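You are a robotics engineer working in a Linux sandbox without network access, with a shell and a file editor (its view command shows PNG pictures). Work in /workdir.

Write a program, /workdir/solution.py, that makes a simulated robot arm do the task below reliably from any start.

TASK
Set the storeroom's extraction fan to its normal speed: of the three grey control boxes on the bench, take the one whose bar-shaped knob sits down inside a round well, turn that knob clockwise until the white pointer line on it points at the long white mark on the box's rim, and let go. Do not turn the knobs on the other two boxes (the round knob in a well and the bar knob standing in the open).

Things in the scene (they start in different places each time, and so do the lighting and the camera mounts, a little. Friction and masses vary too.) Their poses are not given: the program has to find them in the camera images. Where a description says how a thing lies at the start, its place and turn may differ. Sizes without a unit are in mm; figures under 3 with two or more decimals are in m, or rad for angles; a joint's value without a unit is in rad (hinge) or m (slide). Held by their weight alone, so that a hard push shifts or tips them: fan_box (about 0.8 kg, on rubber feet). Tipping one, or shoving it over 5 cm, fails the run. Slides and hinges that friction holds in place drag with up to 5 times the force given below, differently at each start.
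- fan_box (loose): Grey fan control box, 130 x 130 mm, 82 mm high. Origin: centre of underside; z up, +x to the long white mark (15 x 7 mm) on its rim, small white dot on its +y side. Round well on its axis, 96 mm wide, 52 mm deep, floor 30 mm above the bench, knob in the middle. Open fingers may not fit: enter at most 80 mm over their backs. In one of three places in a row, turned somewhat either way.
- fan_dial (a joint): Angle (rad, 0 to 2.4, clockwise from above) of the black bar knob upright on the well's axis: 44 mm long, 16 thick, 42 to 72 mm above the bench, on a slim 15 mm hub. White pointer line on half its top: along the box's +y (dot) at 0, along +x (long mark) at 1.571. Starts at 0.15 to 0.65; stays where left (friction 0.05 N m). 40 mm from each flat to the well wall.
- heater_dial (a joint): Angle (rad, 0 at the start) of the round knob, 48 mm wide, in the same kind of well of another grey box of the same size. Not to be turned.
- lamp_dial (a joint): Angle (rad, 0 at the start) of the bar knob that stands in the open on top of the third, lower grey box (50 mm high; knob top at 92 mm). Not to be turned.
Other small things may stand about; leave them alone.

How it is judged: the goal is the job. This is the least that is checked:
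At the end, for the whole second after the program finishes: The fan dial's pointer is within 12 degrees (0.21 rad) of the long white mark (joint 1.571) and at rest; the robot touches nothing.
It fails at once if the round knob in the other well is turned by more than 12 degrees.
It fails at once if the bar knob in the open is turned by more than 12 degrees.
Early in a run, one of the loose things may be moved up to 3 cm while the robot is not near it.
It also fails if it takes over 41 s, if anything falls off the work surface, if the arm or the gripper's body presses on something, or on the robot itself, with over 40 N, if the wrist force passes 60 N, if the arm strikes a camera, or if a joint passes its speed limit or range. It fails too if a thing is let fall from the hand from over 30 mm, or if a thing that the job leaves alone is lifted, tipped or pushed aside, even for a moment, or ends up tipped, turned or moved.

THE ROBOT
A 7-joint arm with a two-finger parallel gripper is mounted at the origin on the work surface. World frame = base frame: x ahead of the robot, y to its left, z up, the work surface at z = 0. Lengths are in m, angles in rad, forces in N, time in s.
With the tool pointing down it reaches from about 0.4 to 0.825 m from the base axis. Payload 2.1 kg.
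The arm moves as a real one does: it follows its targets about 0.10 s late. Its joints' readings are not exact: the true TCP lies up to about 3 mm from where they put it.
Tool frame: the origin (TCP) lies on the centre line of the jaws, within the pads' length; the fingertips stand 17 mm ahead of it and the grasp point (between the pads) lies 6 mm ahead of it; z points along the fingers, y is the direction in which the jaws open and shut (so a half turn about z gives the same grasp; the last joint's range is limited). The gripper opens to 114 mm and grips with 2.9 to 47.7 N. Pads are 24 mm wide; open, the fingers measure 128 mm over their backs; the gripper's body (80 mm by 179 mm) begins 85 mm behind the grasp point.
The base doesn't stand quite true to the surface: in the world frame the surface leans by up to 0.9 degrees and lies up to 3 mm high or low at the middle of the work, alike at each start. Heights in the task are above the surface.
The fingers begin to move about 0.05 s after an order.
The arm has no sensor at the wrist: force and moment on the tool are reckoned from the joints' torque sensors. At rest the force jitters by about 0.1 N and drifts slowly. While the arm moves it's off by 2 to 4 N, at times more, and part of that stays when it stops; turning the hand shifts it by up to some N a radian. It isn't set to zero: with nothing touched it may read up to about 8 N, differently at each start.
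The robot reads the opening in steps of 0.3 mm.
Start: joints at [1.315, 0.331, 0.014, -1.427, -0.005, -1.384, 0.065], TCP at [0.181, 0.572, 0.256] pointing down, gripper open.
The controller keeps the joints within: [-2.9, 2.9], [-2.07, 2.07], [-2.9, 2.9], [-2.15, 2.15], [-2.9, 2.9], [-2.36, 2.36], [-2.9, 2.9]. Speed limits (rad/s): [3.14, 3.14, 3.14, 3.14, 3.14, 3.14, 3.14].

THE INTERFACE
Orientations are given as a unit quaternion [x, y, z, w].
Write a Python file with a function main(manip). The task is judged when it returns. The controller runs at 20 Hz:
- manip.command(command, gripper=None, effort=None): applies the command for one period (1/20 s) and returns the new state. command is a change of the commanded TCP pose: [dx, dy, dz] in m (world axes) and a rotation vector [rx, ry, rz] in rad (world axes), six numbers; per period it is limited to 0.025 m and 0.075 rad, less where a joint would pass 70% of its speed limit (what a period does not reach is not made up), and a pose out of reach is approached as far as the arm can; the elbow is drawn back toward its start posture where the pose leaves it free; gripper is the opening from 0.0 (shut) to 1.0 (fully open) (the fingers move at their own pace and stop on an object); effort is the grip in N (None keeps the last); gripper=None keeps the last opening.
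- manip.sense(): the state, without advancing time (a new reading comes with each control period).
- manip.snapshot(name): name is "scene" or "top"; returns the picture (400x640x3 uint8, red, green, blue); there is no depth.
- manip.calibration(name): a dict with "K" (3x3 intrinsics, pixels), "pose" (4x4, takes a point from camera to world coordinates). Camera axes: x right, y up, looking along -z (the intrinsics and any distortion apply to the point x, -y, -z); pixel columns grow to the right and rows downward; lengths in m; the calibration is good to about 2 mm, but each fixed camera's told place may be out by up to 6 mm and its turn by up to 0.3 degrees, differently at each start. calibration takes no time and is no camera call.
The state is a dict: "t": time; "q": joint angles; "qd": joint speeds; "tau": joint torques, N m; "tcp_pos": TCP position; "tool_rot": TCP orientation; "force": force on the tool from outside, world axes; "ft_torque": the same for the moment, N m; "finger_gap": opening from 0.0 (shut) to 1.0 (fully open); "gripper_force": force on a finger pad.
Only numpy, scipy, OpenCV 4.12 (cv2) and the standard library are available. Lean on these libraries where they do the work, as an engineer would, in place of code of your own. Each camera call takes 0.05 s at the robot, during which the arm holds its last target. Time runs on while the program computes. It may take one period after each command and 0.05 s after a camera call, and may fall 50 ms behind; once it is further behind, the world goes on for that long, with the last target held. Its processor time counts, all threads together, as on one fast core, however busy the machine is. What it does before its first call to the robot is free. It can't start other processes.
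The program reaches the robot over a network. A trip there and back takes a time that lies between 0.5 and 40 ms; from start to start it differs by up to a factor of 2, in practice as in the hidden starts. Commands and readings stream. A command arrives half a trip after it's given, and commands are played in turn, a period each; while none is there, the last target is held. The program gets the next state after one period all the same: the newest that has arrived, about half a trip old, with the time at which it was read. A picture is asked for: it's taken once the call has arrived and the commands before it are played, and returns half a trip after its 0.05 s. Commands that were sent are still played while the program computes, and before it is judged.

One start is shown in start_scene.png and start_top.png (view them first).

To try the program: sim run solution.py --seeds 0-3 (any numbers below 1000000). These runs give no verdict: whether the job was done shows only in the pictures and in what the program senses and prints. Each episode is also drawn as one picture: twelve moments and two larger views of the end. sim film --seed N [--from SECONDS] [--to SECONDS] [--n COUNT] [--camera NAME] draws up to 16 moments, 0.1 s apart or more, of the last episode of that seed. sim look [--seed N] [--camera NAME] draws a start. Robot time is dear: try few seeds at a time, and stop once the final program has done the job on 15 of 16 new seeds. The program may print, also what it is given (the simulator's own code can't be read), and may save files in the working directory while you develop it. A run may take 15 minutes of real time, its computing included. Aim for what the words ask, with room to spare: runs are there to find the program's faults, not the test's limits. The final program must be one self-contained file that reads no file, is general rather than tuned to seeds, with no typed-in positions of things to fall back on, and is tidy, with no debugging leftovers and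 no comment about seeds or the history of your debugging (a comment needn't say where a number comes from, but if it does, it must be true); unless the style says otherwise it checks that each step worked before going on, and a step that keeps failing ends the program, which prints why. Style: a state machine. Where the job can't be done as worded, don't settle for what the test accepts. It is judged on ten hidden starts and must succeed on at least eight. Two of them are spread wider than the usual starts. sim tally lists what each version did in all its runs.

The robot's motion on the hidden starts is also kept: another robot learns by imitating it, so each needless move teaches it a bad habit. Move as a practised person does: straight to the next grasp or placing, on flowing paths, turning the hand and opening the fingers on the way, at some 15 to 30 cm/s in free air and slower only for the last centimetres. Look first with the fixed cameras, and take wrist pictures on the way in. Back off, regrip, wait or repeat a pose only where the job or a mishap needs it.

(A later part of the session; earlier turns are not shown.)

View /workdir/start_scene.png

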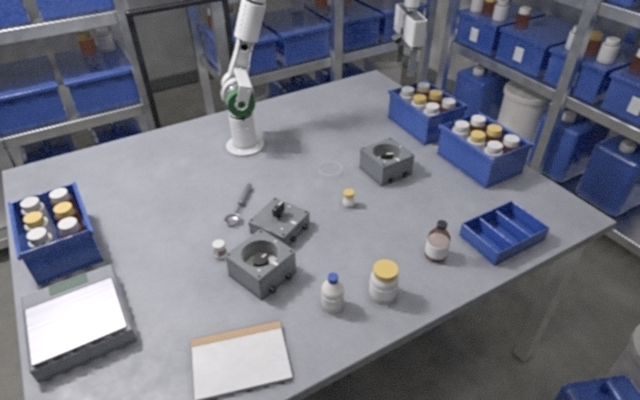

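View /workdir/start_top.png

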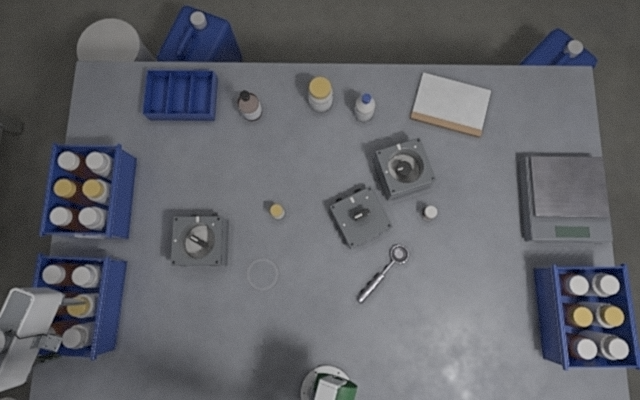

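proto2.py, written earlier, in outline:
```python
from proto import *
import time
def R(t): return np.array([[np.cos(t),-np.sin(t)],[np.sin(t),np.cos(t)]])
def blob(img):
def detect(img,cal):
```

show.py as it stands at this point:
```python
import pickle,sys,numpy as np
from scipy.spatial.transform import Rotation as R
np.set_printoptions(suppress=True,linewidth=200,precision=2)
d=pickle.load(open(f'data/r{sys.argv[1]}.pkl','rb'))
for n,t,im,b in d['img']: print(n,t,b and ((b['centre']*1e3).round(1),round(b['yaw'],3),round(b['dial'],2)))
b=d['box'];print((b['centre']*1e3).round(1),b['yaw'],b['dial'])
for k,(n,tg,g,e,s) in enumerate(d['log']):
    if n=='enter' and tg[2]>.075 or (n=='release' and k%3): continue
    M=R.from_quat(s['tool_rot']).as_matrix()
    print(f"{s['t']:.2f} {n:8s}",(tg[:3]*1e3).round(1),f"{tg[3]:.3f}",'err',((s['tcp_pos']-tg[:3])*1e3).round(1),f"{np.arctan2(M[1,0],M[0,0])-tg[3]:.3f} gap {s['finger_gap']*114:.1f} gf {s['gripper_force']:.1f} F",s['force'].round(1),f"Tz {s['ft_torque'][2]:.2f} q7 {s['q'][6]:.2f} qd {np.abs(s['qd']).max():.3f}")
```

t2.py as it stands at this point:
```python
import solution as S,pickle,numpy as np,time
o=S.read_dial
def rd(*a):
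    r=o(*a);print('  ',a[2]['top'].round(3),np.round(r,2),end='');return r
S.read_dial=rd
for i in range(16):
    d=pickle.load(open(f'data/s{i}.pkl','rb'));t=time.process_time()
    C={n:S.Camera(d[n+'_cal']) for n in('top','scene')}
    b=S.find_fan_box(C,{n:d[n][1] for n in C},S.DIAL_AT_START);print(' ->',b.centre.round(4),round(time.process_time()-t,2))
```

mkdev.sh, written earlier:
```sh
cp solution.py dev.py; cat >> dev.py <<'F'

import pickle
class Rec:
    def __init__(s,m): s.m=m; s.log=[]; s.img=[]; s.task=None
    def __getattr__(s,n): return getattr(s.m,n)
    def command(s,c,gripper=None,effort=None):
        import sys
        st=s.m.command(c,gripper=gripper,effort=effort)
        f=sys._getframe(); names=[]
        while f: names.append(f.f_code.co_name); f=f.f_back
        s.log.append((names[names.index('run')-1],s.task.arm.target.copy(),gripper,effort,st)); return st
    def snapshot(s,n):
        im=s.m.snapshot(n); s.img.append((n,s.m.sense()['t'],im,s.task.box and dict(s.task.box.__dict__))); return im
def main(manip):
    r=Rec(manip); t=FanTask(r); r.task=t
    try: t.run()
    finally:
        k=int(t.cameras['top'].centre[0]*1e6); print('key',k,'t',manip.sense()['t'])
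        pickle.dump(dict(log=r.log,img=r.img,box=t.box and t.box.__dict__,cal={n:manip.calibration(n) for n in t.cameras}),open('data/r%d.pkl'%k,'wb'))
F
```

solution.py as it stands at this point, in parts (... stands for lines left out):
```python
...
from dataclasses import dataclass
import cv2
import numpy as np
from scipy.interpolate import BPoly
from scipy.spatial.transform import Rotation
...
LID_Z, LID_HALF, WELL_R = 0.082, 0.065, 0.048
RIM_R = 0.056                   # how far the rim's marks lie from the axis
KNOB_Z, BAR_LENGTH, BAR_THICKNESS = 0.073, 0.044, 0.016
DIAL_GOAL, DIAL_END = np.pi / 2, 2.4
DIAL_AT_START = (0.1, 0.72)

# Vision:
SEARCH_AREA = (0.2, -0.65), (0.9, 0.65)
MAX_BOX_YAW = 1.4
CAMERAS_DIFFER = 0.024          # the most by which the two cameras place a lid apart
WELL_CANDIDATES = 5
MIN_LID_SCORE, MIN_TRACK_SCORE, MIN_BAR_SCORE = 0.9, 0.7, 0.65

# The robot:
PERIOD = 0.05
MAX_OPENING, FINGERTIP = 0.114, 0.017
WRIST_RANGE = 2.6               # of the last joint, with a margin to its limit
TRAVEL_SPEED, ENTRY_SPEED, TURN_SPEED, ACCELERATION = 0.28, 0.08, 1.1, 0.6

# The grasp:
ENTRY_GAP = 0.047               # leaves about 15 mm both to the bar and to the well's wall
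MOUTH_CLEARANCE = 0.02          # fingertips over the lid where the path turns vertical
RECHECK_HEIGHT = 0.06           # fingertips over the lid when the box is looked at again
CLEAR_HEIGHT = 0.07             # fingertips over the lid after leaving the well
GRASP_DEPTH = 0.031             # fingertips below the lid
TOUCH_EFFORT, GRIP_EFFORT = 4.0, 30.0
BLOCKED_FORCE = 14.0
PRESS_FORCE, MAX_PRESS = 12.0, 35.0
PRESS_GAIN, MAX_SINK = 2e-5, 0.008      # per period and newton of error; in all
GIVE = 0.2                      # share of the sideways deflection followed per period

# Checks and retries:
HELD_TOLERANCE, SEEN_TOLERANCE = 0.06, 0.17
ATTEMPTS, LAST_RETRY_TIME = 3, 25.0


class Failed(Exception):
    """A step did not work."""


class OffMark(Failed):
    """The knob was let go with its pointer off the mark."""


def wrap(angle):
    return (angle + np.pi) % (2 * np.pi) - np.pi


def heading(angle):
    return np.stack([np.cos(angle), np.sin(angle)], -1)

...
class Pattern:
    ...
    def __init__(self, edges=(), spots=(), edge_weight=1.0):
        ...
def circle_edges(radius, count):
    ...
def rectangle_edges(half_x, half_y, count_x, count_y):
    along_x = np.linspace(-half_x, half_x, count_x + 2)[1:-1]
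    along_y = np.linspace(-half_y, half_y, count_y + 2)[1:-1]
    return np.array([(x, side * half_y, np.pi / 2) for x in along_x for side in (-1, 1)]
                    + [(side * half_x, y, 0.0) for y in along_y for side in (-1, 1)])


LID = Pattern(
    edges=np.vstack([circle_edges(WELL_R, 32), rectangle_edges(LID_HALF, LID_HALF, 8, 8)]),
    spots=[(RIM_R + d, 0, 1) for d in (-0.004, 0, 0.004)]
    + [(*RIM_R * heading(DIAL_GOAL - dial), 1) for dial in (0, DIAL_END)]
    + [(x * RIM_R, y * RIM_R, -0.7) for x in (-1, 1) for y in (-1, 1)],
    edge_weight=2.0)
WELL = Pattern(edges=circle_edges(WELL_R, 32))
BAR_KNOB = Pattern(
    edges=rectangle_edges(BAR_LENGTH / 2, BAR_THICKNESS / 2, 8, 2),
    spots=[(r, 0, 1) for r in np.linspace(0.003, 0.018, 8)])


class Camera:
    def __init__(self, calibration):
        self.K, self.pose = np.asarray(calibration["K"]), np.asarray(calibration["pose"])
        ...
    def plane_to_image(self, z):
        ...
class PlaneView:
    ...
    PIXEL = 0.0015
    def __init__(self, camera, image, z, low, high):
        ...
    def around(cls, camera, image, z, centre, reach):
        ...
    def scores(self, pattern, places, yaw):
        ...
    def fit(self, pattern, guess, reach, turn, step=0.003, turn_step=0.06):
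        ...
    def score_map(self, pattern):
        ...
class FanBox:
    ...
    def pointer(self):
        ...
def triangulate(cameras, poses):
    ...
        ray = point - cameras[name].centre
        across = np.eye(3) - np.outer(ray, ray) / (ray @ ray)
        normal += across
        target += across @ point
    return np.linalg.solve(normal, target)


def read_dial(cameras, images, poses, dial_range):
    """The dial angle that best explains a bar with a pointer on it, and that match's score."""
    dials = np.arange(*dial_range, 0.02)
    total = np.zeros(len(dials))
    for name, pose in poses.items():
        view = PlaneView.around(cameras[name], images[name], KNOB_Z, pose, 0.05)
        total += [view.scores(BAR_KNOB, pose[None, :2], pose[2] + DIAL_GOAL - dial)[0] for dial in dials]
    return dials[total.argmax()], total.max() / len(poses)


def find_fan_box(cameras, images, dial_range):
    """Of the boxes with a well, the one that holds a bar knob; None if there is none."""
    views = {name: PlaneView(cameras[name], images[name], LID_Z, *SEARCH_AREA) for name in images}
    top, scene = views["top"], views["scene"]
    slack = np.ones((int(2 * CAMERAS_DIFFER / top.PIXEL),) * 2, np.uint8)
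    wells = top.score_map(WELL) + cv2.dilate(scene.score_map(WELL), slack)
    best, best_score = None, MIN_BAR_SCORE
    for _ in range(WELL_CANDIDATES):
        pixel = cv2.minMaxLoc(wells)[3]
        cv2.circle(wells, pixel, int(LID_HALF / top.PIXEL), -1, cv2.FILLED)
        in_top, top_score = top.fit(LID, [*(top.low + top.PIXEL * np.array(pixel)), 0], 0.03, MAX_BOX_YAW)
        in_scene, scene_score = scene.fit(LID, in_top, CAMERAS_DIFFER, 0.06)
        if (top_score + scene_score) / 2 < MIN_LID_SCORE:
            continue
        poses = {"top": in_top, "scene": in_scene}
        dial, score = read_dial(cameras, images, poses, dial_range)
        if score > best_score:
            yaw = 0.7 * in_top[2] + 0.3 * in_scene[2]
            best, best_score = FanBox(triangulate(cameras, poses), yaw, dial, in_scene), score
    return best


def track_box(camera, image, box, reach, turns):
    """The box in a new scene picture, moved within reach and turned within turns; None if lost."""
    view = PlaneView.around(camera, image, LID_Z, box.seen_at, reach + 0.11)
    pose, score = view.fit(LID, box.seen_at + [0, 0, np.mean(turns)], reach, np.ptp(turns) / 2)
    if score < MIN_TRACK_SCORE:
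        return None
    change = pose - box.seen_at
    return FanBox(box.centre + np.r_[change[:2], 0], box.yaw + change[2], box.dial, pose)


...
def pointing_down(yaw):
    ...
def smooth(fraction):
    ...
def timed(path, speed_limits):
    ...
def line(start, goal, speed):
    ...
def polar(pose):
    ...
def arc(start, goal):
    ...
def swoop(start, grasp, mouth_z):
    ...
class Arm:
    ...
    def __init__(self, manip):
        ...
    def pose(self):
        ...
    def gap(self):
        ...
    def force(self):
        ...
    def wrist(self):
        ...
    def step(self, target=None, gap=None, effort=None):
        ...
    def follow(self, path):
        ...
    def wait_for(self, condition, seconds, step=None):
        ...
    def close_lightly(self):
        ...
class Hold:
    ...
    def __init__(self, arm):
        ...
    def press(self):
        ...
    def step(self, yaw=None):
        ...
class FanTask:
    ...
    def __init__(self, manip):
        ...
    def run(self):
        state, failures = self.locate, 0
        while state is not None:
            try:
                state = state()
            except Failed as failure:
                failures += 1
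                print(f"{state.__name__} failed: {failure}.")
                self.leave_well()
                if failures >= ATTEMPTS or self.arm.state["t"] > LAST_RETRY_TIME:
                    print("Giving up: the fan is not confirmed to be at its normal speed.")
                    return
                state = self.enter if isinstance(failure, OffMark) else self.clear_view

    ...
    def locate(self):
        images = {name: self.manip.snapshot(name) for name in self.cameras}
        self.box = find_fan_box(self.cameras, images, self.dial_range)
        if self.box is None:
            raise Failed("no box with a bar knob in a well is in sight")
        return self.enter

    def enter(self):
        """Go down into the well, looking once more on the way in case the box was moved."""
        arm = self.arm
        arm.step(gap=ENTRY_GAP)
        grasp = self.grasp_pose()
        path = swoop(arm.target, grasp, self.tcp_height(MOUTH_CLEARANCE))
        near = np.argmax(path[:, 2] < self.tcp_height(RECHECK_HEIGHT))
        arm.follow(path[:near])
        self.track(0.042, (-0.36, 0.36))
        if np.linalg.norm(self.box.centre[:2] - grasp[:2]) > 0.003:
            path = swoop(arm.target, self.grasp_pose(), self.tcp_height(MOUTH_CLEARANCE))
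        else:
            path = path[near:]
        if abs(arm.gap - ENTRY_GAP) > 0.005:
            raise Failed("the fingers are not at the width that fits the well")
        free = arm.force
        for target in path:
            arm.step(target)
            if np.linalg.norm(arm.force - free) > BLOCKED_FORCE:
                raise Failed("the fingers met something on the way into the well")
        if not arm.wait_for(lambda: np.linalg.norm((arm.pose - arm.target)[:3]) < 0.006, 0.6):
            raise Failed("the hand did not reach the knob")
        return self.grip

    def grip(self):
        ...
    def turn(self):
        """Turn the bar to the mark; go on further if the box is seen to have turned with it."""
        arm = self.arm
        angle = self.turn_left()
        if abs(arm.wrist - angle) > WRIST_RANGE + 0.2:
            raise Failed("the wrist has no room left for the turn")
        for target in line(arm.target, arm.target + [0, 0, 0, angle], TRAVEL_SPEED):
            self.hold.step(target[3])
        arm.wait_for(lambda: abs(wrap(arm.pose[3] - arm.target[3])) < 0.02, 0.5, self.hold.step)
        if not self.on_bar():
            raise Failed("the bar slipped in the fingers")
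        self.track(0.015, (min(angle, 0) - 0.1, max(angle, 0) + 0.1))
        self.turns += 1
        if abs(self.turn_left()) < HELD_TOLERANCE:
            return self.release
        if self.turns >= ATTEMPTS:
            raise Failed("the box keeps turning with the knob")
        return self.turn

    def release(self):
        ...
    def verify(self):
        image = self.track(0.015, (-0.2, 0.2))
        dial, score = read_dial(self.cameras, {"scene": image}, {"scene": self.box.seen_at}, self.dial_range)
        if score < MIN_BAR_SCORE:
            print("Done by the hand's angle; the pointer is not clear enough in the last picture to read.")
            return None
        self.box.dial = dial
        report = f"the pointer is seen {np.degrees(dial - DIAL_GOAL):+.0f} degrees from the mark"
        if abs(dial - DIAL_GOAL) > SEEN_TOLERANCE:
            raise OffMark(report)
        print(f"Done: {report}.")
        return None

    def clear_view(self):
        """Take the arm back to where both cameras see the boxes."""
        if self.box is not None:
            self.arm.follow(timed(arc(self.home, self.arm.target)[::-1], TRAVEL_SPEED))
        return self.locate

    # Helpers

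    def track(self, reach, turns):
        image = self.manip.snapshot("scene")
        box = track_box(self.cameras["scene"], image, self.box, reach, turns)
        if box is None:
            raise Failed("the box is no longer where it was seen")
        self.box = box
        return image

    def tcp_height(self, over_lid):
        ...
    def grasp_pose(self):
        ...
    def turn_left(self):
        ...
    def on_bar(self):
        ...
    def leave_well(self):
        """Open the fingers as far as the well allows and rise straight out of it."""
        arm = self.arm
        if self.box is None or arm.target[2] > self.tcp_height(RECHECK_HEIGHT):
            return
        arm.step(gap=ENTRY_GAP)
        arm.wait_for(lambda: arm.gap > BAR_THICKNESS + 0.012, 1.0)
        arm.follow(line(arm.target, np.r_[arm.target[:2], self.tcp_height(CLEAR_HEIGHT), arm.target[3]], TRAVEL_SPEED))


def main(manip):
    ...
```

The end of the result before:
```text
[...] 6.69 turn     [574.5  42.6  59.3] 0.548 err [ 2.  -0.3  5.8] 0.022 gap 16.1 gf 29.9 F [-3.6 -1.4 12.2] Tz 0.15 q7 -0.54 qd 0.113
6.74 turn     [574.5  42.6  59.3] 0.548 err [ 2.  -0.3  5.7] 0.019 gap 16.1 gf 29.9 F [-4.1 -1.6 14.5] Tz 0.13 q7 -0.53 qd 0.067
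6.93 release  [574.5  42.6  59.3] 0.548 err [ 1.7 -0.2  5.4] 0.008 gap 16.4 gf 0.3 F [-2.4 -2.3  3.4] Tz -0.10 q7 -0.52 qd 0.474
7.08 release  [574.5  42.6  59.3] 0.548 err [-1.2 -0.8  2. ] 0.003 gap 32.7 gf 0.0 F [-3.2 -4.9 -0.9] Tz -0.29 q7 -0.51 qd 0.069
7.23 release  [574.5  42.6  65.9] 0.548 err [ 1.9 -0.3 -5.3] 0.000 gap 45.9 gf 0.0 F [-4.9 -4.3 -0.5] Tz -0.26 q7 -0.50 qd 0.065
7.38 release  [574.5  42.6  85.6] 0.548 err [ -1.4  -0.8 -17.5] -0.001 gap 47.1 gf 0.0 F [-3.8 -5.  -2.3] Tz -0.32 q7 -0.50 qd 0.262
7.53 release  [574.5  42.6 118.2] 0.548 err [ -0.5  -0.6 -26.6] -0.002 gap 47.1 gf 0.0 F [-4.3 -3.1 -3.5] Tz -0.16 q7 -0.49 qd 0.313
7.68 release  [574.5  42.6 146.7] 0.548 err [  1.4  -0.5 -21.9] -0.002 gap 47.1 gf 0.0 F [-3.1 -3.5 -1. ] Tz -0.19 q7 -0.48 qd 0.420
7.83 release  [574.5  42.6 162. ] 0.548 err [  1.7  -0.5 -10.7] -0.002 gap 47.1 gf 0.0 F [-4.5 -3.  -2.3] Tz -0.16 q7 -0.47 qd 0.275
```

```bash
cd /workdir; python3 - <<'E'
s=open('solution.py').read()
s=s.replace("PRESS_FORCE, MAX_PRESS = 12.0, 35.0","PRESS_FORCE, MAX_PRESS = 14.0, 35.0").replace("2e-5, 0.008","4.5e-5, 0.009").replace("GRASP_DEPTH = 0.031","GRASP_DEPTH = 0.032")
s=s.replace('''    change = pose - box.seen_at
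    return FanBox(box.centre + np.r_[change[:2], 0], box.yaw + change[2], box.dial, pose)''','''    yaw = pose[2] if abs(pose[2] - box.yaw) > YAW_NOISE else box.yaw
    return FanBox(box.centre + np.r_[(pose - box.seen_at)[:2], 0], yaw, box.dial, pose)''')
s=s.replace("WELL_CANDIDATES = 5\n","YAW_NOISE = 0.035               # a smaller change of the box's yaw is not taken for a turn\nWELL_CANDIDATES = 5\n")
open('solution.py','w').write(s)
import pickle,numpy as np,cv2,solution as S
d=pickle.load(open('data/s1.pkl','rb'));C={n:S.Camera(d[n+'_cal']) for n in('top','scene')}
def tri(a,b):
    N=0;t=0
    for n,p in(('top',a),('scene',b)):
        c=C[n];r=c.pose[:3,:3]@(np.linalg.inv(c.K)@[*p,1]*[1,-1,-1]);A=np.eye(3)-np.outer(r,r)/(r@r);N=N+A;t=t+A@c.centre
    return np.linalg.solve(N,t).round(3)
print('blue',tri((372,80),(324,290)),'yellow',tri((285,106),(395,238)),'brown',tri((247,99),(433,226)))
E
sh mkdev.sh; sim run dev.py --seeds 2,4,12,14,20,21 | grep -v drawn
cat > summ.py <<'E'
import pickle,sys,numpy as np,cv2,glob,os
from proto2 import crop
np.set_printoptions(suppress=True,precision=2,linewidth=200)
fs=sorted(glob.glob('data/r*.pkl'),key=os.path.getmtime)[-int(sys.argv[1]):];o=[]
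for f in fs:
    d=pickle.load(open(f,'rb'));B=[b for *_,b in d['img'] if b]+[d['box']];L=d['log']
    g=[l for l in L if l[0]=='grip'];t=[l for l in L if l[0]=='turn']
    print(f[6:-4],(B[0]['centre']*1e3).round(),'yaw %.2f dial %.2f'%(B[0]['yaw'],B[0]['dial']),'moves',[tuple(np.r_[(b['seen_at']-B[0]['seen_at'])*[1e3,1e3,57.3]].round().astype(int).tolist()) for b in B[1:]],
      'give',((g[-1][1]-g[0][1])[:2]*1e3).round(1),((t[-1][1]-g[0][1])[:3]*1e3).round(1),'grip %.2fs'%(len(g)*.05),'Fz',np.percentile([l[4]['force'][2]-g[0][4]['force'][2] for l in t],[0,50,100]).round(),'q7 %.1f..%.1f'%(g[0][4]['q'][6],t[-1][4]['q'][6]))
    c=crop(d['img'][-1][2],d['cal']['scene'],d['box']['seen_at'],.073,.0007,.077);c=np.ascontiguousarray(c);cv2.putText(c,f[6:-4],(2,215),0,.5,(255,255,0));o.append(c)
while len(o)%8 and len(o)>8:o.append(o[0]*0)
cv2.imwrite('a.png',np.vstack([np.hstack(o[i:i+8]) for i in range(0,len(o),8)])[:,:,::-1])
E
python3 summ.py 6
```

View /workdir/a.png

```text
blue [ 0.824 -0.152  0.099] yellow [0.758 0.1   0.091] brown [0.779 0.206 0.103]
seed 2: ran (8.39 s, 0.29 s of it while the program computed)
  peaks (forces smoothed over 0.04 s; joint_speed as a share of its limit): {'wrist_N': 16.26, 'joint_speed': 0.32}
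  printed:
    Done: the pointer is seen -4 degrees from the mark.
    key 266784 t 7.0833
seed 4: ran (9.02 s, 0.26 s of it while the program computed)
  peaks (forces smoothed over 0.04 s; joint_speed as a share of its limit): {'wrist_N': 19.53, 'joint_speed': 0.33}
  printed:
    Done: the pointer is seen -3 degrees from the mark.
    key 258072 t 7.7
seed 12: ran (10.97 s, 0.26 s of it while the program computed)
  peaks (forces smoothed over 0.04 s; joint_speed as a share of its limit): {'wrist_N': 18.82, 'joint_speed': 0.32}
  printed:
    Done: the pointer is seen +7 degrees from the mark.
    key 274903 t 9.65
seed 14: ran (28.94 s, 0.69 s of it while the program computed)
  peaks (forces smoothed over 0.04 s; joint_speed as a share of its limit): {'wrist_N': 21.41, 'joint_speed': 0.32}
  printed:
    turn failed: the box is no longer where it was seen.
    turn failed: the box is no longer where it was seen.
    turn failed: the box is no longer where it was seen.
    Giving up: the fan is not confirmed to be at its normal speed.
    key 287572 t 27.6083
seed 20: ran (8.67 s, 0.27 s of it while the program computed)
  peaks (forces smoothed over 0.04 s; joint_speed as a share of its limit): {'wrist_N': 19.52, 'joint_speed': 0.32}
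  printed:
    Done: the pointer is seen +7 degrees from the mark.
    key 288782 t 7.3583
seed 21: ran (11.07 s, 0.26 s of it while the program computed)
  peaks (forces smoothed over 0.04 s; joint_speed as a share of its limit): {'wrist_N': 20.25, 'joint_speed': 0.32}
  printed:
    Done: the pointer is seen -4 degrees from the mark.
    key 288266 t 9.75
6 run
266784 [430. 192.  83.] yaw -0.70 dial 0.52 moves [(1, 0, 0), (1, -2, 1), (1, -1, 1)] give [-0.5  2.1] [-1.2 -0.9 -3.4] grip 0.65s Fz [ 9. 15. 17.] q7 0.1..1.1
258072 [634. 191.  83.] yaw -0.10 dial 0.60 moves [(0, 0, 0), (0, 0, -1), (0, 0, 0)] give [ 1.4 -1.3] [-0.3  2.1 -8.7] grip 0.85s Fz [ 7. 12. 16.] q7 -0.6..0.4
274903 [ 628. -268.   79.] yaw -0.10 dial 0.32 moves [(0, 0, 0), (0, 0, -1), (0, 0, 0)] give [-0.2 -0.3] [-0.1 -0.6 -8.1] grip 0.85s Fz [ 5. 11. 14.] q7 -1.5..-0.4
288782 [451. 184.  80.] yaw -0.34 dial 0.20 moves [(0, 0, 0), (1, -2, 2), (1, 0, 0)] give [-2.   1.3] [-5.6  5.4 -3.9] grip 0.55s Fz [ 6. 13. 15.] q7 -0.6..0.7
288266 [ 606. -310.   84.] yaw -0.01 dial 0.32 moves [(0, 0, 0), (1, -1, 1), (1, 1, -1)] give [-1.5  0.6] [ 0.1 -1.4 -7.6] grip 0.80s Fz [ 7. 11. 14.] q7 -1.7..-0.5
287572 [586.  53.  81.] yaw 0.70 dial 0.26 moves [(0, 1, -1), (0, 1, -1), (0, 1, -1), (-1, 0, 0), (-1, 0, 0), (-1, 0, 0), (-1, 0, 0), (-1, 0, -1), (-1, 0, 0), (-1, 0, 0)] give [ 1.  -1.3] [ 1.3 -1.7 -4.8] grip 2.25s Fz [ 7. 11. 16.] q7 -1.9..-0.6
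```

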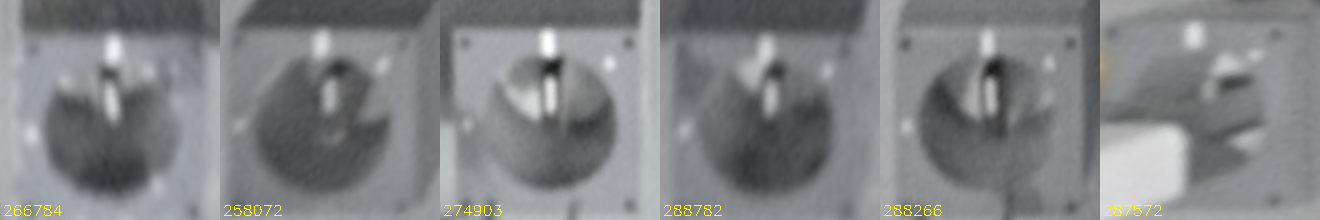

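```bash
cd /workdir; cat > t3.py <<'E'
import pickle,glob,os,numpy as np,solution as S
np.set_printoptions(suppress=True,precision=2,linewidth=200)
for f in sorted(glob.glob('data/r*.pkl'),key=os.path.getmtime):
    d=pickle.load(open(f,'rb'));c=S.Camera(d['cal']['scene']);print(f,end=' ')
    for n,t,im,b in d['img'][2:5]:
        if n!='scene' or b is None: continue
        v=S.PlaneView.around(c,im,S.LID_Z,b['seen_at'],.15)
        p,s=v.fit(S.LID,b['seen_at'],.015,.1)
        p2,s2=v.fit(S.LID,b['seen_at']+[0,0,-.9],.015,.65)
        p3,s3=v.fit(S.LID,b['seen_at']+[.03,.03,0],.015,.36)
        print(f'| {s:.2f} {(p-b["seen_at"])*[1e3,1e3,57]} wrong {s2:.2f} {s3:.2f}',end=' ')
    print()
E
python3 t3.py; python3 show.py 288782 | tail -55
```

```text
data/r255525.pkl | 1.45 [ 0.67  1.2  -1.7 ] wrong 1.42 0.66 | 1.11 [-3.67 -0.91 -1.15] wrong 1.09 0.54 | 1.39 [ 0.    0.91 -0.55] wrong 1.37 0.63 
data/r273944.pkl | 1.39 [0.19 0.19 0.  ] wrong 1.18 0.62 | 1.10 [ 0.72 -0.19  0.77] wrong 0.88 0.42 | 1.45 [-0.91 -0.19 -0.55] wrong 1.25 0.53 
data/r266784.pkl | 1.24 [0.72 0.19 0.  ] wrong 0.99 0.62 | 1.16 [ 0.77 -2.47  1.04] wrong 0.90 0.47 | 1.11 [-0.19  1.01 -0.33] wrong 0.94 0.60 
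data/r258072.pkl | 1.40 [ 0.   -0.29  0.55] wrong 1.19 0.49 | 1.27 [ 0.29  0.91 -0.55] wrong 1.07 0.40 | 1.46 [-0.48 -0.19  0.22] wrong 1.24 0.49 
data/r274903.pkl | 1.51 [ 0.19 -0.19 -0.33] wrong 1.25 0.46 | 1.46 [-0.48  0.48 -0.55] wrong 1.19 0.36 | 1.48 [-0.29 -0.48  0.55] wrong 1.22 0.47 
data/r288782.pkl | 1.39 [ 0.19 -0.48 -0.22] wrong 1.15 0.55 | 1.27 [ 0.48 -1.68  1.59] wrong 1.06 0.34 | 1.34 [ 0.19  1.68 -1.15] wrong 1.11 0.45 
data/r288266.pkl | 1.51 [ 0.48  0.29 -0.55] wrong 1.28 0.47 | 1.47 [ 0.48 -0.53  0.82] wrong 1.23 0.37 | 1.40 [ 0.19  1.39 -1.59] wrong 1.18 0.45 
data/r287572.pkl | 1.00 [ 0.    0.72 -0.82] wrong 0.79 0.29 | 0.62 [ 0.72 -3.    3.42] wrong 0.53 0.26 
3.75 enter    [451.3 184.5  64.7] 1.030 err [ 2.  -0.2  3.6] -0.002 gap 47.1 gf 0.0 F [ 5.7 -2.   2.1] Tz 0.35 q7 -0.64 qd 0.076
3.80 grip     [451.3 184.5  64.7] 1.030 err [ 2.  -0.2  2.4] -0.002 gap 47.1 gf 0.0 F [ 4.3 -1.7  2.4] Tz 0.23 q7 -0.64 qd 0.034
3.85 grip     [451.3 184.5  64.7] 1.030 err [ 2.1 -0.1  2. ] -0.002 gap 45.9 gf 0.0 F [ 3.1 -2.2  3.2] Tz 0.11 q7 -0.64 qd 0.024
3.90 grip     [451.3 184.5  64.7] 1.030 err [2.1 0.  1.9] -0.002 gap 41.6 gf 0.0 F [ 2.6 -2.   3. ] Tz 0.09 q7 -0.64 qd 0.024
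3.95 grip     [451.3 184.5  64.7] 1.030 err [2.1 0.  1.8] -0.002 gap 35.6 gf 0.0 F [ 2.7 -2.   3.5] Tz 0.10 q7 -0.64 qd 0.022
4.00 grip     [451.3 184.5  64.7] 1.030 err [ 2.1 -0.   1.7] -0.002 gap 29.0 gf 0.0 F [ 2.8 -1.9  2.7] Tz 0.11 q7 -0.64 qd 0.023
4.05 grip     [451.3 184.5  64.7] 1.030 err [-0.   0.8  1.6] -0.012 gap 22.4 gf 1.6 F [2.9 2.1 2.4] Tz 0.22 q7 -0.63 qd 0.237
4.10 grip     [451.3 184.5  64.7] 1.030 err [-2.2  2.5  1.3] 0.005 gap 16.4 gf 3.6 F [0.5 2.  5.9] Tz 0.56 q7 -0.64 qd 0.163
4.15 grip     [451.3 184.5  64.7] 1.030 err [-2.1  2.4  1.3] 0.004 gap 16.4 gf 4.0 F [1.2 2.2 7.2] Tz 0.57 q7 -0.64 qd 0.036
4.20 grip     [450.4 185.   64.3] 1.030 err [-1.3  1.9  1.7] 0.005 gap 16.1 gf 29.7 F [0.4 1.5 8.1] Tz 0.56 q7 -0.64 qd 0.084
4.25 grip     [449.8 185.4  63.9] 1.030 err [-0.6  1.5  2.1] 0.005 gap 16.1 gf 29.7 F [1.1 1.3 8.6] Tz 0.57 q7 -0.64 qd 0.029
4.30 grip     [449.3 185.7  63.6] 1.030 err [-0.1  1.2  2.4] 0.005 gap 16.1 gf 29.7 F [1.5 0.6 9.5] Tz 0.54 q7 -0.63 qd 0.031
4.35 turn     [448.8 186.   63.3] 1.024 err [0.3 0.9 2.7] 0.011 gap 16.1 gf 29.7 F [ 1.7  0.6 10.6] Tz 0.56 q7 -0.63 qd 0.032
4.40 turn     [448.5 186.2  63. ] 1.018 err [0.6 0.7 2.9] 0.017 gap 16.1 gf 29.7 F [ 1.7  0.5 11.9] Tz 0.60 q7 -0.63 qd 0.051
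4.45 turn     [448.2 186.4  62.8] 1.004 err [0.9 0.6 3.1] 0.026 gap 16.1 gf 29.7 F [ 1.4  0.2 12. ] Tz 0.60 q7 -0.63 qd 0.115
4.50 turn     [448.  186.6  62.6] 0.985 err [1.1 0.4 3.2] 0.038 gap 16.1 gf 29.7 F [ 0.1  0.3 12.7] Tz 0.51 q7 -0.62 qd 0.196
4.55 turn     [447.8 186.7  62.5] 0.960 err [1.2 0.4 3.4] 0.052 gap 16.1 gf 29.7 F [ 2.  -1.1 13.6] Tz 0.63 q7 -0.61 qd 0.297
4.60 turn     [447.6 186.8  62.4] 0.928 err [1.3 0.3 3.5] 0.065 gap 16.1 gf 29.7 F [ 1.5 -1.6 11.5] Tz 0.55 q7 -0.59 qd 0.402
4.65 turn     [447.5 186.9  62.2] 0.892 err [1.4 0.2 3.7] 0.079 gap 16.1 gf 29.7 F [ 1.2 -2.6 10.8] Tz 0.47 q7 -0.57 qd 0.508
4.70 turn     [447.3 187.   61.9] 0.850 err [1.4 0.2 4. ] 0.091 gap 16.1 gf 29.7 F [ 2.3 -1.8  8.3] Tz 0.55 q7 -0.54 qd 0.612
4.75 turn     [447.2 187.1  61.6] 0.801 err [1.5 0.2 4.3] 0.104 gap 16.1 gf 29.7 F [ 2.6 -0.2  9.8] Tz 0.68 q7 -0.50 qd 0.716
4.80 turn     [447.1 187.1  61.3] 0.749 err [1.5 0.1 4.6] 0.116 gap 16.1 gf 29.7 F [ 6.1  0.6 13. ] Tz 1.01 q7 -0.47 qd 0.819
4.85 turn     [447.  187.2  61.2] 0.695 err [1.5 0.1 4.7] 0.124 gap 16.1 gf 29.7 F [ 5.5 -0.  14.4] Tz 0.95 q7 -0.42 qd 0.915
4.90 turn     [446.9 187.3  61.1] 0.641 err [1.5 0.2 4.7] 0.128 gap 16.1 gf 29.7 F [ 3.7 -0.7 14.9] Tz 0.78 q7 -0.37 qd 0.973
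4.95 turn     [446.8 187.3  61. ] 0.587 err [1.5 0.2 4.8] 0.129 gap 16.1 gf 29.7 F [ 4.2 -0.7 15.5] Tz 0.85 q7 -0.32 qd 0.999
5.00 turn     [446.7 187.4  61. ] 0.533 err [1.5 0.2 4.8] 0.130 gap 16.1 gf 29.7 F [ 3.3 -1.7 15.7] Tz 0.76 q7 -0.27 qd 1.007
5.05 turn     [446.6 187.5  61. ] 0.479 err [1.5 0.3 4.8] 0.130 gap 16.1 gf 29.7 F [ 4.6 -1.1 16.9] Tz 0.95 q7 -0.22 qd 1.012
5.10 turn     [446.5 187.6  61. ] 0.426 err [1.6 0.3 4.8] 0.130 gap 16.1 gf 29.7 F [ 5.1 -0.7 17.2] Tz 1.04 q7 -0.17 qd 1.013
5.15 turn     [446.4 187.7  61.1] 0.372 err [1.6 0.3 4.7] 0.130 gap 16.1 gf 29.7 F [ 4.8 -1.8 15.9] Tz 0.99 q7 -0.12 qd 1.013
5.20 turn     [446.3 187.8  61.1] 0.318 err [1.6 0.3 4.7] 0.130 gap 16.1 gf 29.7 F [ 5.1 -2.4 16.8] Tz 1.11 q7 -0.07 qd 1.015
5.25 turn     [446.2 187.9  61.1] 0.264 err [1.6 0.4 4.7] 0.130 gap 16.1 gf 29.7 F [ 4.8 -2.3 15.3] Tz 1.05 q7 -0.02 qd 1.013
5.30 turn     [446.1 188.   61.1] 0.210 err [1.7 0.4 4.7] 0.130 gap 16.1 gf 29.7 F [ 5.9 -0.9 16.2] Tz 1.20 q7 0.03 qd 1.015
5.35 turn     [446.1 188.1  61.1] 0.156 err [1.7 0.4 4.7] 0.130 gap 16.1 gf 29.7 F [ 6.3 -2.4 16.3] Tz 1.25 q7 0.08 qd 1.013
5.40 turn     [446.  188.2  61.1] 0.103 err [1.7 0.4 4.7] 0.130 gap 16.1 gf 29.7 F [ 5.3 -2.5 16.3] Tz 1.15 q7 0.13 qd 1.013
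5.45 turn     [445.9 188.3  61.1] 0.049 err [1.8 0.4 4.7] 0.130 gap 16.1 gf 29.7 F [ 6.9 -2.5 16.8] Tz 1.33 q7 0.18 qd 1.014
5.50 turn     [445.9 188.4  61.1] -0.005 err [1.8 0.5 4.7] 0.130 gap 16.1 gf 29.7 F [ 7.  -2.7 16. ] Tz 1.34 q7 0.23 qd 1.015
5.55 turn     [445.8 188.6  61.1] -0.059 err [1.8 0.5 4.7] 0.130 gap 16.1 gf 29.7 F [ 7.2 -3.9 15.9] Tz 1.40 q7 0.28 qd 1.014
5.60 turn     [445.8 188.7  61.1] -0.112 err [1.9 0.5 4.7] 0.129 gap 16.1 gf 29.7 F [ 7.3 -2.9 13.5] Tz 1.38 q7 0.34 qd 1.014
5.65 turn     [445.8 188.8  61. ] -0.160 err [1.9 0.5 4.8] 0.123 gap 16.1 gf 29.7 F [ 7.9 -3.3 15.6] Tz 1.45 q7 0.39 qd 1.004
5.70 turn     [445.7 189.   61. ] -0.202 err [1.9 0.5 4.8] 0.114 gap 16.1 gf 29.7 F [ 8. -4. 15.] Tz 1.51 q7 0.44 qd 0.954
5.75 turn     [445.7 189.1  60.9] -0.239 err [2.  0.5 4.8] 0.102 gap 16.1 gf 29.7 F [ 6.7 -5.2 14.3] Tz 1.44 q7 0.48 qd 0.873
5.80 turn     [445.7 189.2  60.9] -0.270 err [2.  0.5 4.9] 0.090 gap 16.1 gf 29.7 F [ 6.8 -5.1 14.6] Tz 1.44 q7 0.52 qd 0.779
5.85 turn     [445.7 189.4  60.8] -0.295 err [2.  0.4 5. ] 0.077 gap 16.1 gf 29.7 F [ 7.4 -6.5 14.4] Tz 1.59 q7 0.56 qd 0.680
5.90 turn     [445.7 189.5  60.7] -0.315 err [2.  0.4 5. ] 0.064 gap 16.1 gf 29.7 F [ 7.6 -6.1 16.4] Tz 1.56 q7 0.59 qd 0.577
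5.95 turn     [445.7 189.6  60.7] -0.328 err [2.1 0.4 5. ] 0.050 gap 16.1 gf 29.7 F [ 7.9 -6.  16.3] Tz 1.57 q7 0.62 qd 0.474
6.00 turn     [445.7 189.7  60.8] -0.334 err [2.1 0.3 5. ] 0.035 gap 16.1 gf 29.7 F [ 8.1 -6.  16.2] Tz 1.60 q7 0.64 qd 0.364
6.05 turn     [445.7 189.8  60.8] -0.341 err [2.1 0.2 5. ] 0.026 gap 16.1 gf 29.7 F [ 8.6 -5.9 15. ] Tz 1.64 q7 0.65 qd 0.248
6.10 turn     [445.7 189.9  60.7] -0.341 err [2.1 0.2 5.1] 0.016 gap 16.1 gf 29.7 F [ 8.2 -5.1 16. ] Tz 1.55 q7 0.66 qd 0.186
6.33 release  [445.7 189.9  60.7] -0.341 err [3.6 0.2 2.8] -0.005 gap 21.5 gf 0.0 F [ 9.8 -6.   0.3] Tz 1.19 q7 0.69 qd 0.072
6.47 release  [445.7 189.9  61.6] -0.341 err [ 3.2 -1.   0.7] -0.004 gap 40.8 gf 0.0 F [10.7 -5.5  1.2] Tz 1.27 q7 0.69 qd 0.069
6.62 release  [445.7 189.9  72.4] -0.341 err [ 1.5 -1.2 -8.8] -0.004 gap 46.8 gf 0.0 F [11.6 -6.7 -0.3] Tz 1.44 q7 0.69 qd 0.125
6.78 release  [445.7 189.9  96.6] -0.341 err [ -1.7  -2.4 -19.2] -0.003 gap 47.1 gf 0.0 F [10.3 -4.7 -0.5] Tz 1.22 q7 0.70 qd 0.338
6.92 release  [445.7 189.9 130.7] -0.341 err [  1.1  -1.6 -25.4] -0.004 gap 47.1 gf 0.0 F [10.4 -6.6 -1.2] Tz 1.30 q7 0.72 qd 0.461
7.08 release  [445.7 189.9 154.9] -0.341 err [  1.6  -0.9 -16.9] -0.004 gap 47.1 gf 0.0 F [ 9.8 -6.3 -1.7] Tz 1.25 q7 0.74 qd 0.405
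7.22 release  [445.7 189.9 165.8] -0.341 err [ 1.6 -0.8 -6.5] -0.003 gap 47.1 gf 0.0 F [ 9.8 -6.  -0.3] Tz 1.21 q7 0.75 qd 0.222
```

```bash
cd /workdir; python3 - <<'E'
s=open('solution.py').read()
def rep(a,b):
    global s
    assert s.count(a)==1,a
    s=s.replace(a,b)
a=s.index("def find_fan_box");b=s.index("def track_box")
s=s[:a]+'''def fit_lid(views, place):
    """A lid's pose in each view and its mean score. Glare can hide the marks that tell the
    square's sides apart from one camera, so the two cameras choose the quarter turn together."""
    fits = []
    for quarter in (-1, 0, 1):
        in_top, top_score = views["top"].fit(LID, [*place, quarter * np.pi / 2], 0.03, np.pi / 4)
        in_scene, scene_score = views["scene"].fit(LID, in_top, CAMERAS_DIFFER, 0.06)
        fits.append(({"top": in_top, "scene": in_scene}, (top_score + scene_score) / 2))
    return max(fits, key=lambda fit: fit[1])


def find_fan_box(cameras, images, dial_range):
    """Of the boxes with a well, the one that holds a bar knob; None if there is none."""
    views = {name: PlaneView(cameras[name], images[name], LID_Z, *SEARCH_AREA) for name in images}
    slack = np.ones((int(2 * CAMERAS_DIFFER / PlaneView.PIXEL),) * 2, np.uint8)
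    wells = views["top"].score_map(WELL) + cv2.dilate(views["scene"].score_map(WELL), slack)
    best, best_score = None, MIN_BAR_SCORE
    for _ in range(WELL_CANDIDATES):
        pixel = cv2.minMaxLoc(wells)[3]
        cv2.circle(wells, pixel, int(LID_HALF / PlaneView.PIXEL), -1, cv2.FILLED)
        poses, lid_score = fit_lid(views, SEARCH_AREA[0] + PlaneView.PIXEL * np.array(pixel))
        if lid_score < MIN_LID_SCORE:
            continue
        dial, score = read_dial(cameras, images, poses, dial_range)
        if score > best_score:
            yaw = 0.7 * poses["top"][2] + 0.3 * poses["scene"][2]
            best, best_score = FanBox(triangulate(cameras, poses), yaw, dial, poses["scene"]), score
    return best


'''+s[b:]
rep("MAX_BOX_YAW = 1.4\n","")
rep("WELL_CANDIDATES = 5","WELL_CANDIDATES = 4")
rep("YAW_NOISE = ","MAX_TRACKED_TURN = 1.2          # short of the quarter turn at which the lid's outline repeats\nYAW_NOISE = ")
rep('''        self.track(0.015, (min(angle, 0) - 0.1, max(angle, 0) + 0.1))
''','''        dragged = np.clip(angle, -MAX_TRACKED_TURN, MAX_TRACKED_TURN)
        self.look_again(0.015, (min(dragged, 0) - 0.1, max(dragged, 0) + 0.1))
''')
rep('''        """Turn the bar to the mark; go on further if the box is seen to have turned with it."""''','''        """Turn the bar to the mark, and further if the box is seen to have turned with it.

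        The hand may hide the box from that look; then the check after letting go decides.
        """''')
rep('''        self.track(0.042, (-0.36, 0.36))
        if np.linalg.norm(self.box.centre[:2] - grasp[:2]) > 0.003:
''','''        yaw = self.box.yaw
        if self.look_again(0.042, (-0.36, 0.36)) is None:
            raise Failed("the box is no longer where it was seen")
        if np.linalg.norm(self.box.centre[:2] - grasp[:2]) > 0.003 or abs(self.box.yaw - yaw) > 0.08:
''')
rep('''        image = self.track(0.015, (-0.2, 0.2))
''','''        image = self.look_again(0.015, (-0.36, 0.36))
        if image is None:
            raise Failed("the box is no longer where it was seen")
''')
rep('''    def track(self, reach, turns):
''','''    def look_again(self, reach, turns):
        """Update the box from a new scene picture and return the picture; None if it does not show the box."""
''')
rep('''        if box is None:
            raise Failed("the box is no longer where it was seen")
        self.box = box''','''        if box is None:
            return None
        self.box = box''')
rep('''is in sight")
        return self.enter''','''is in sight")
        if abs(self.box.dial - DIAL_GOAL) < 2 * HELD_TOLERANCE:
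            print("Done: both cameras show the pointer at the mark.")
            return None
        return self.enter''')
rep("arm.gap > BAR_THICKNESS + 0.012, 1.0)","arm.gap > BAR_THICKNESS + 0.003, 1.0)")
rep("4.5e-5, 0.009","4.5e-5, 0.012")
open('solution.py','w').write(s)
E
python3 t2.py
cat > t4.py <<'E'
import pickle,glob,os,numpy as np,solution as S
np.set_printoptions(suppress=True,precision=0,linewidth=200)
P=S.Pattern(spots=[(r,0,1) for r in np.linspace(.002,.02,10)])
P2=S.Pattern(spots=[(r,y,w) for r in np.linspace(.002,.02,10) for y,w in((0,1),(.005,-.5),(-.005,-.5))],edges=S.rectangle_edges(.011,.003,6,0)+[.011,0,0],edge_weight=.5)
for f in sorted(glob.glob('data/r*.pkl'),key=os.path.getmtime):
    d=pickle.load(open(f,'rb'));c=S.Camera(d['cal']['scene']);im=d['img'][-1][2];p=d['box']['seen_at'];o=[]
    for z in (.072,.073,.074):
      v=S.PlaneView.around(c,im,z,p,.06)
      for pat,r in((S.BAR_KNOB,0),(S.BAR_KNOB,.002),(P,0),(P2,0),(P2,.002)):
        q,s=v.fit(pat,p,r,.8,step=.001,turn_step=.03);o.append(57.3*(p[2]-q[2]))
    print(f,np.array(o).reshape(3,5).tolist() and np.array(o))
E
python3 t4.py
```

```text
   [ 0.641 -0.039 -0.32 ] [0.1  0.34]   [ 0.435 -0.193 -0.014] [0.1  1.14] -> [ 0.4311 -0.1918  0.0865] 0.44
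   [0.57  0.047 0.58 ] [0.58 1.19]   [ 0.451 -0.248 -0.254] [0.1  0.35] -> [0.5725 0.0431 0.078 ] 0.52
   [ 0.432  0.192 -0.702] [0.5  1.08]   [0.593 0.002 0.026] [0.1  0.24] -> [0.4308 0.1927 0.0835] 0.56
   [ 0.469 -0.091  0.032] [0.52 1.16]   [ 0.573 -0.351 -0.138] [0.7  0.32] -> [ 0.4699 -0.0906  0.0813] 0.54
   [ 0.505 -0.04   0.11 ] [0.1 0.3]   [ 0.635  0.192 -0.106] [0.54 1.05] -> [0.6336 0.1911 0.083 ] 0.56
   [ 0.448  0.42  -0.36 ] [0.1  0.59]   [ 0.547 -0.301  0.257] [0.62 1.12] -> [ 0.5469 -0.3032  0.0818] 0.53
   [ 0.536 -0.343 -0.07 ] [0.62 1.15]   [0.409 0.336 0.318] [0.1  0.16] -> [ 0.5369 -0.3425  0.0813] 0.47
   [ 0.589 -0.01   0.208] [0.1  0.36]   [ 0.461 -0.329 -0.44 ] [0.42 1.13] -> [ 0.4583 -0.3255  0.0855] 0.56
   [ 0.427 -0.319 -0.32 ] [0.1  0.28]   [0.489 0.328 0.236] [0.2  1.05] -> [0.4934 0.3284 0.0774] 0.58
   [ 0.582 -0.028 -0.114] [0.1  0.38]   [ 0.403 -0.247 -0.16 ] [0.7  1.05] -> [ 0.4004 -0.2468  0.0844] 0.52
   [0.463 0.046 0.726] [0.1  0.42]   [ 0.484 -0.238 -0.489] [0.58 1.06] -> [ 0.4859 -0.2346  0.0816] 0.47
   [ 0.465 -0.21  -0.11 ] [0.12 0.36]   [ 0.566  0.347 -0.426] [0.38 1.13] -> [0.5666 0.3453 0.0803] 0.53
   [ 0.624 -0.266 -0.11 ] [0.3  0.82]   [ 0.6   -0.065 -0.525] [0.7 0. ] -> [ 0.6276 -0.2677  0.0792] 0.55
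   [0.538 0.044 0.066] [0.1  0.56]   [ 0.532 -0.259 -0.042] [0.4  1.05] -> [ 0.5296 -0.2602  0.0837] 0.51
   [ 0.456 -0.393  0.15 ] [0.7  0.13]   [0.586 0.054 0.696] [0.24 0.9 ] -> [0.5859 0.0533 0.0817] 0.5
   [ 0.604 -0.289  0.23 ] [0.7 0.1]   [ 0.514  0.207 -0.204] [0.64 0.96] -> [0.5156 0.2078 0.0806] 0.47
data/r255525.pkl [ 1.  0. -3. -3. -2.  1.  2. -1.  1.  0.  2.  1.  5.  5.  1.]
data/r273944.pkl [6. 1. 3. 2. 4. 4. 2. 1. 0. 2. 3. 3. 3. 4. 5.]
data/r266784.pkl [ -5.  -7.  -0.  -1.  -2.  -5.  -9.  -0.  -1.  -3.  -5. -12.   0.  -1.  -5.]
data/r258072.pkl [-3. -3. -1. -6.  2. -3. -4.  0. -1.  4. -1. -3.  3.  0.  4.]
data/r274903.pkl [ 6. -4.  0. -1. -4.  7. -5.  2.  1. -4.  7. -6.  2.  1. -3.]
data/r288782.pkl [ 7. 11.  4. -3.  3.  7. 11.  7.  1.  4. 10. 10.  6.  1.  3.]
data/r288266.pkl [-5. -6.  3.  2. -2. -4. -6.  5.  2. -2. -4. -6.  5.  3. -1.]
data/r287572.pkl [-5. -1. -8. -5.  0. -4. -2. -4. -2.  4. -0. -2. -1.  2.  7.]
```

```bash
cd /workdir; python3 - <<'E'
s=open('solution.py').read()
def rep(a,b):
    global s
    assert s.count(a)==1,a
    s=s.replace(a,b)
rep('''    spots=[(r, 0, 1) for r in np.linspace(0.003, 0.018, 8)])
''','''    spots=[(r, 0, 1) for r in np.linspace(0.003, 0.018, 8)])
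POINTER = Pattern(
    edges=rectangle_edges(BAR_LENGTH / 4, 0.003, 6, 0) + [BAR_LENGTH / 4, 0, 0],
    spots=[(r, y, -0.5 if y else 1) for r in np.linspace(0.002, 0.02, 10) for y in (-0.005, 0, 0.005)],
    edge_weight=0.5)
''')
rep('''def read_dial(cameras, images, poses, dial_range):
    """The dial angle that best explains a bar with a pointer on it, and that match's score."""''','''def match_knob(pattern, cameras, images, poses, dial_range):
    """The dial angle at which the pattern best matches the knob's top, and its mean score."""''')
rep("view.scores(BAR_KNOB, ","view.scores(pattern, ")
rep('''        dial, score = read_dial(cameras, images, poses, dial_range)
        if score > best_score:
''','''        _, score = match_knob(BAR_KNOB, cameras, images, poses, dial_range)
        if score > best_score:
            dial, _ = match_knob(POINTER, cameras, images, poses, dial_range)
''')
rep('''        dial, score = read_dial(self.cameras, {"scene": image}, {"scene": self.box.seen_at}, self.dial_range)
        if score < MIN_BAR_SCORE:''','''        dial, score = match_knob(POINTER, self.cameras, {"scene": image}, {"scene": self.box.seen_at}, self.dial_range)
        if score < MIN_POINTER_SCORE:''')
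rep("MIN_BAR_SCORE = 0.9, 0.7, 0.65","MIN_BAR_SCORE, MIN_POINTER_SCORE = 0.9, 0.7, 0.65, 0.3")
open('solution.py','w').write(s)
E
sed -i 's/read_dial/match_knob/g; s/a\[2\]\[.top.\].round(3),//' t2.py; python3 t2.py
cat > t4.py <<'E'
import pickle,glob,os,numpy as np,solution as S
for f in sorted(glob.glob('data/r*.pkl'),key=os.path.getmtime):
    d=pickle.load(open(f,'rb'));c={'scene':S.Camera(d['cal']['scene'])};p=d['box']['seen_at']
    print(f,[np.round(S.match_knob(S.POINTER,c,{'scene':d['img'][-1][2]},{'scene':p},r),2) for r in((0,2.4),(0,1.1))],np.round(S.match_knob(S.POINTER,c,{'scene':d['img'][1][2]},{'scene':d['img'][2][3]['seen_at']},(0,2.4)),2))
E
python3 t4.py
```

```text
   [0.1  0.34]   [0.1  1.14]   [0.1  0.63] -> [ 0.4311 -0.1918  0.0865] 0.41
   [0.58 1.19]   [0.48 0.64]   [0.1  0.35] -> [0.5725 0.0431 0.078 ] 0.49
   [0.5  1.08]   [0.44 0.56]   [0.1  0.24] -> [0.4308 0.1927 0.0835] 0.52
   [0.52 1.16]   [0.44 0.6 ]   [0.7  0.32] -> [ 0.4699 -0.0906  0.0813] 0.47
   [0.1 0.3]   [0.54 1.05]   [0.6 0.6] -> [0.6336 0.1911 0.083 ] 0.48
   [0.1  0.59]   [0.62 1.12]   [0.56 0.6 ] -> [ 0.5469 -0.3032  0.0818] 0.56
   [0.62 1.15]   [0.54 0.56]   [0.1  0.16] -> [ 0.5369 -0.3425  0.0813] 0.58
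   [0.1  0.36]   [0.42 1.13]   [0.32 0.61] -> [ 0.4583 -0.3255  0.0855] 0.57
   [0.1  0.28]   [0.2  1.05]   [0.24 0.65] -> [0.4934 0.3284 0.0774] 0.57
   [0.1  0.38]   [0.7  1.05]   [0.6  0.61] -> [ 0.4004 -0.2468  0.0844] 0.61
   [0.1  0.42]   [0.58 1.06]   [0.48 0.63] -> [ 0.4859 -0.2346  0.0816] 0.45
   [0.12 0.36]   [0.38 1.13]   [0.34 0.61] -> [0.5666 0.3453 0.0803] 0.5
   [0.3  0.82]   [0.24 0.64]   [0.7 0. ] -> [ 0.6276 -0.2677  0.0792] 0.54
   [0.1  0.56]   [0.4  1.05]   [0.32 0.6 ] -> [ 0.5296 -0.2602  0.0837] 0.51
   [0.7  0.13]   [0.24 0.9 ]   [0.28 0.65] -> [0.5859 0.0533 0.0817] 0.41
   [0.7 0.1]   [0.64 0.96]   [0.56 0.52] -> [0.5156 0.2078 0.0806] 0.55
data/r255525.pkl [array([1.58, 0.22]), array([1.08, 0.06])] [0.52 0.41]
data/r273944.pkl [array([1.6 , 0.51]), array([1.08, 0.19])] [0.14 0.34]
data/r266784.pkl [array([1.56, 0.39]), array([0.9 , 0.25])] [0.4  0.28]
data/r258072.pkl [array([1.56, 0.42]), array([1.08, 0.15])] [0.54 0.32]
data/r274903.pkl [array([1.58, 0.7 ]), array([0.82, 0.04])] [0.26 0.53]
data/r288782.pkl [array([1.58, 0.4 ]), array([0.7 , 0.09])] [0.2  0.24]
data/r288266.pkl [array([1.62, 0.71]), array([0.96, 0.02])] [0.26 0.42]
data/r287572.pkl [array([1.54, 0.23]), array([0.16, 0.15])] [0.3  0.47]
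```

```bash
cd /workdir; python3 - <<'E'
s=open('solution.py').read()
def rep(a,b):
    global s
    assert s.count(a)==1,a
    s=s.replace(a,b)
rep("0.65, 0.3","0.65, 0.18")
rep('''

class OffMark(Failed):
    """The knob was let go with its pointer off the mark."""
''','')
rep("self.enter if isinstance(failure, OffMark) else self.clear_view","self.clear_view")
rep("raise OffMark","raise Failed")
rep("        self.box.dial = dial\n","")
open('solution.py','w').write(s)
E
sh mkdev.sh; sim run dev.py --seeds 14 | grep -v drawn
inj(){ cp dev.py inj.py; cat >> inj.py <<F
_f=find_fan_box;_n=[0]
def find_fan_box(*a):
    b=_f(*a);_n[0]+=1
    if _n[0]==1:
        $1
    return b
F
sim run inj.py --seeds $2 | grep -v drawn; }
inj "b.centre[:2]+=[.022,-.02];b.seen_at[:2]+=[.022,-.02]" 30
inj "b.centre[:2]+=.028*heading(b.pointer+np.pi/2)" 31
python3 summ.py 3
```

```text
seed 14: ran (9.32 s, 0.27 s of it while the program computed)
  peaks (forces smoothed over 0.04 s; joint_speed as a share of its limit): {'wrist_N': 21.26, 'joint_speed': 0.32}
  printed:
    Done: the pointer is seen +1 degrees from the mark.
    key 287572 t 8.0
1 run
seed 30: ran (10.61 s, 0.27 s of it while the program computed)
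  peaks (forces smoothed over 0.04 s; joint_speed as a share of its limit): {'wrist_N': 21.23, 'joint_speed': 0.35}
  printed:
    Done: the pointer is seen +2 degrees from the mark.
    key 271532 t 9.3
1 run
seed 31: ran (21.52 s, 0.73 s of it while the program computed)
  peaks (forces smoothed over 0.04 s; joint_speed as a share of its limit): {'wrist_N': 41.4, 'joint_speed': 0.32}
  printed:
    enter failed: the fingers met something on the way into the well.
    Done: the pointer is seen +1 degrees from the mark.
    key 268154 t 20.2167
1 run
287572 [586.  53.  81.] yaw 0.70 dial 0.30 moves [(0, 1, -1), (0, 1, -1), (0, 0, 0)] give [ 0.4 -0.1] [ 3.5 -0.8 -5.7] grip 0.65s Fz [ 7. 11. 15.] q7 -1.9..-0.7
271532 [ 606. -216.   79.] yaw 0.17 dial 0.30 moves [(-21, 21, 0), (-21, 20, 1), (-21, 20, 0)] give [-0.5 -0.1] [ 0.7 -1.5 -6. ] grip 0.65s Fz [ 7. 13. 20.] q7 -1.7..-0.6
268154 [ 545. -284.   85.] yaw 0.30 dial 0.20 moves [(-1, 0, 0), (-1, 0, 0), (0, 0, 0), (0, 0, 0), (1, 0, 1), (0, 0, 0)] give [-2.  -0.4] [-4.9  0.6 -5.1] grip 0.65s Fz [ 7. 13. 15.] q7 -2.1..-0.8
```

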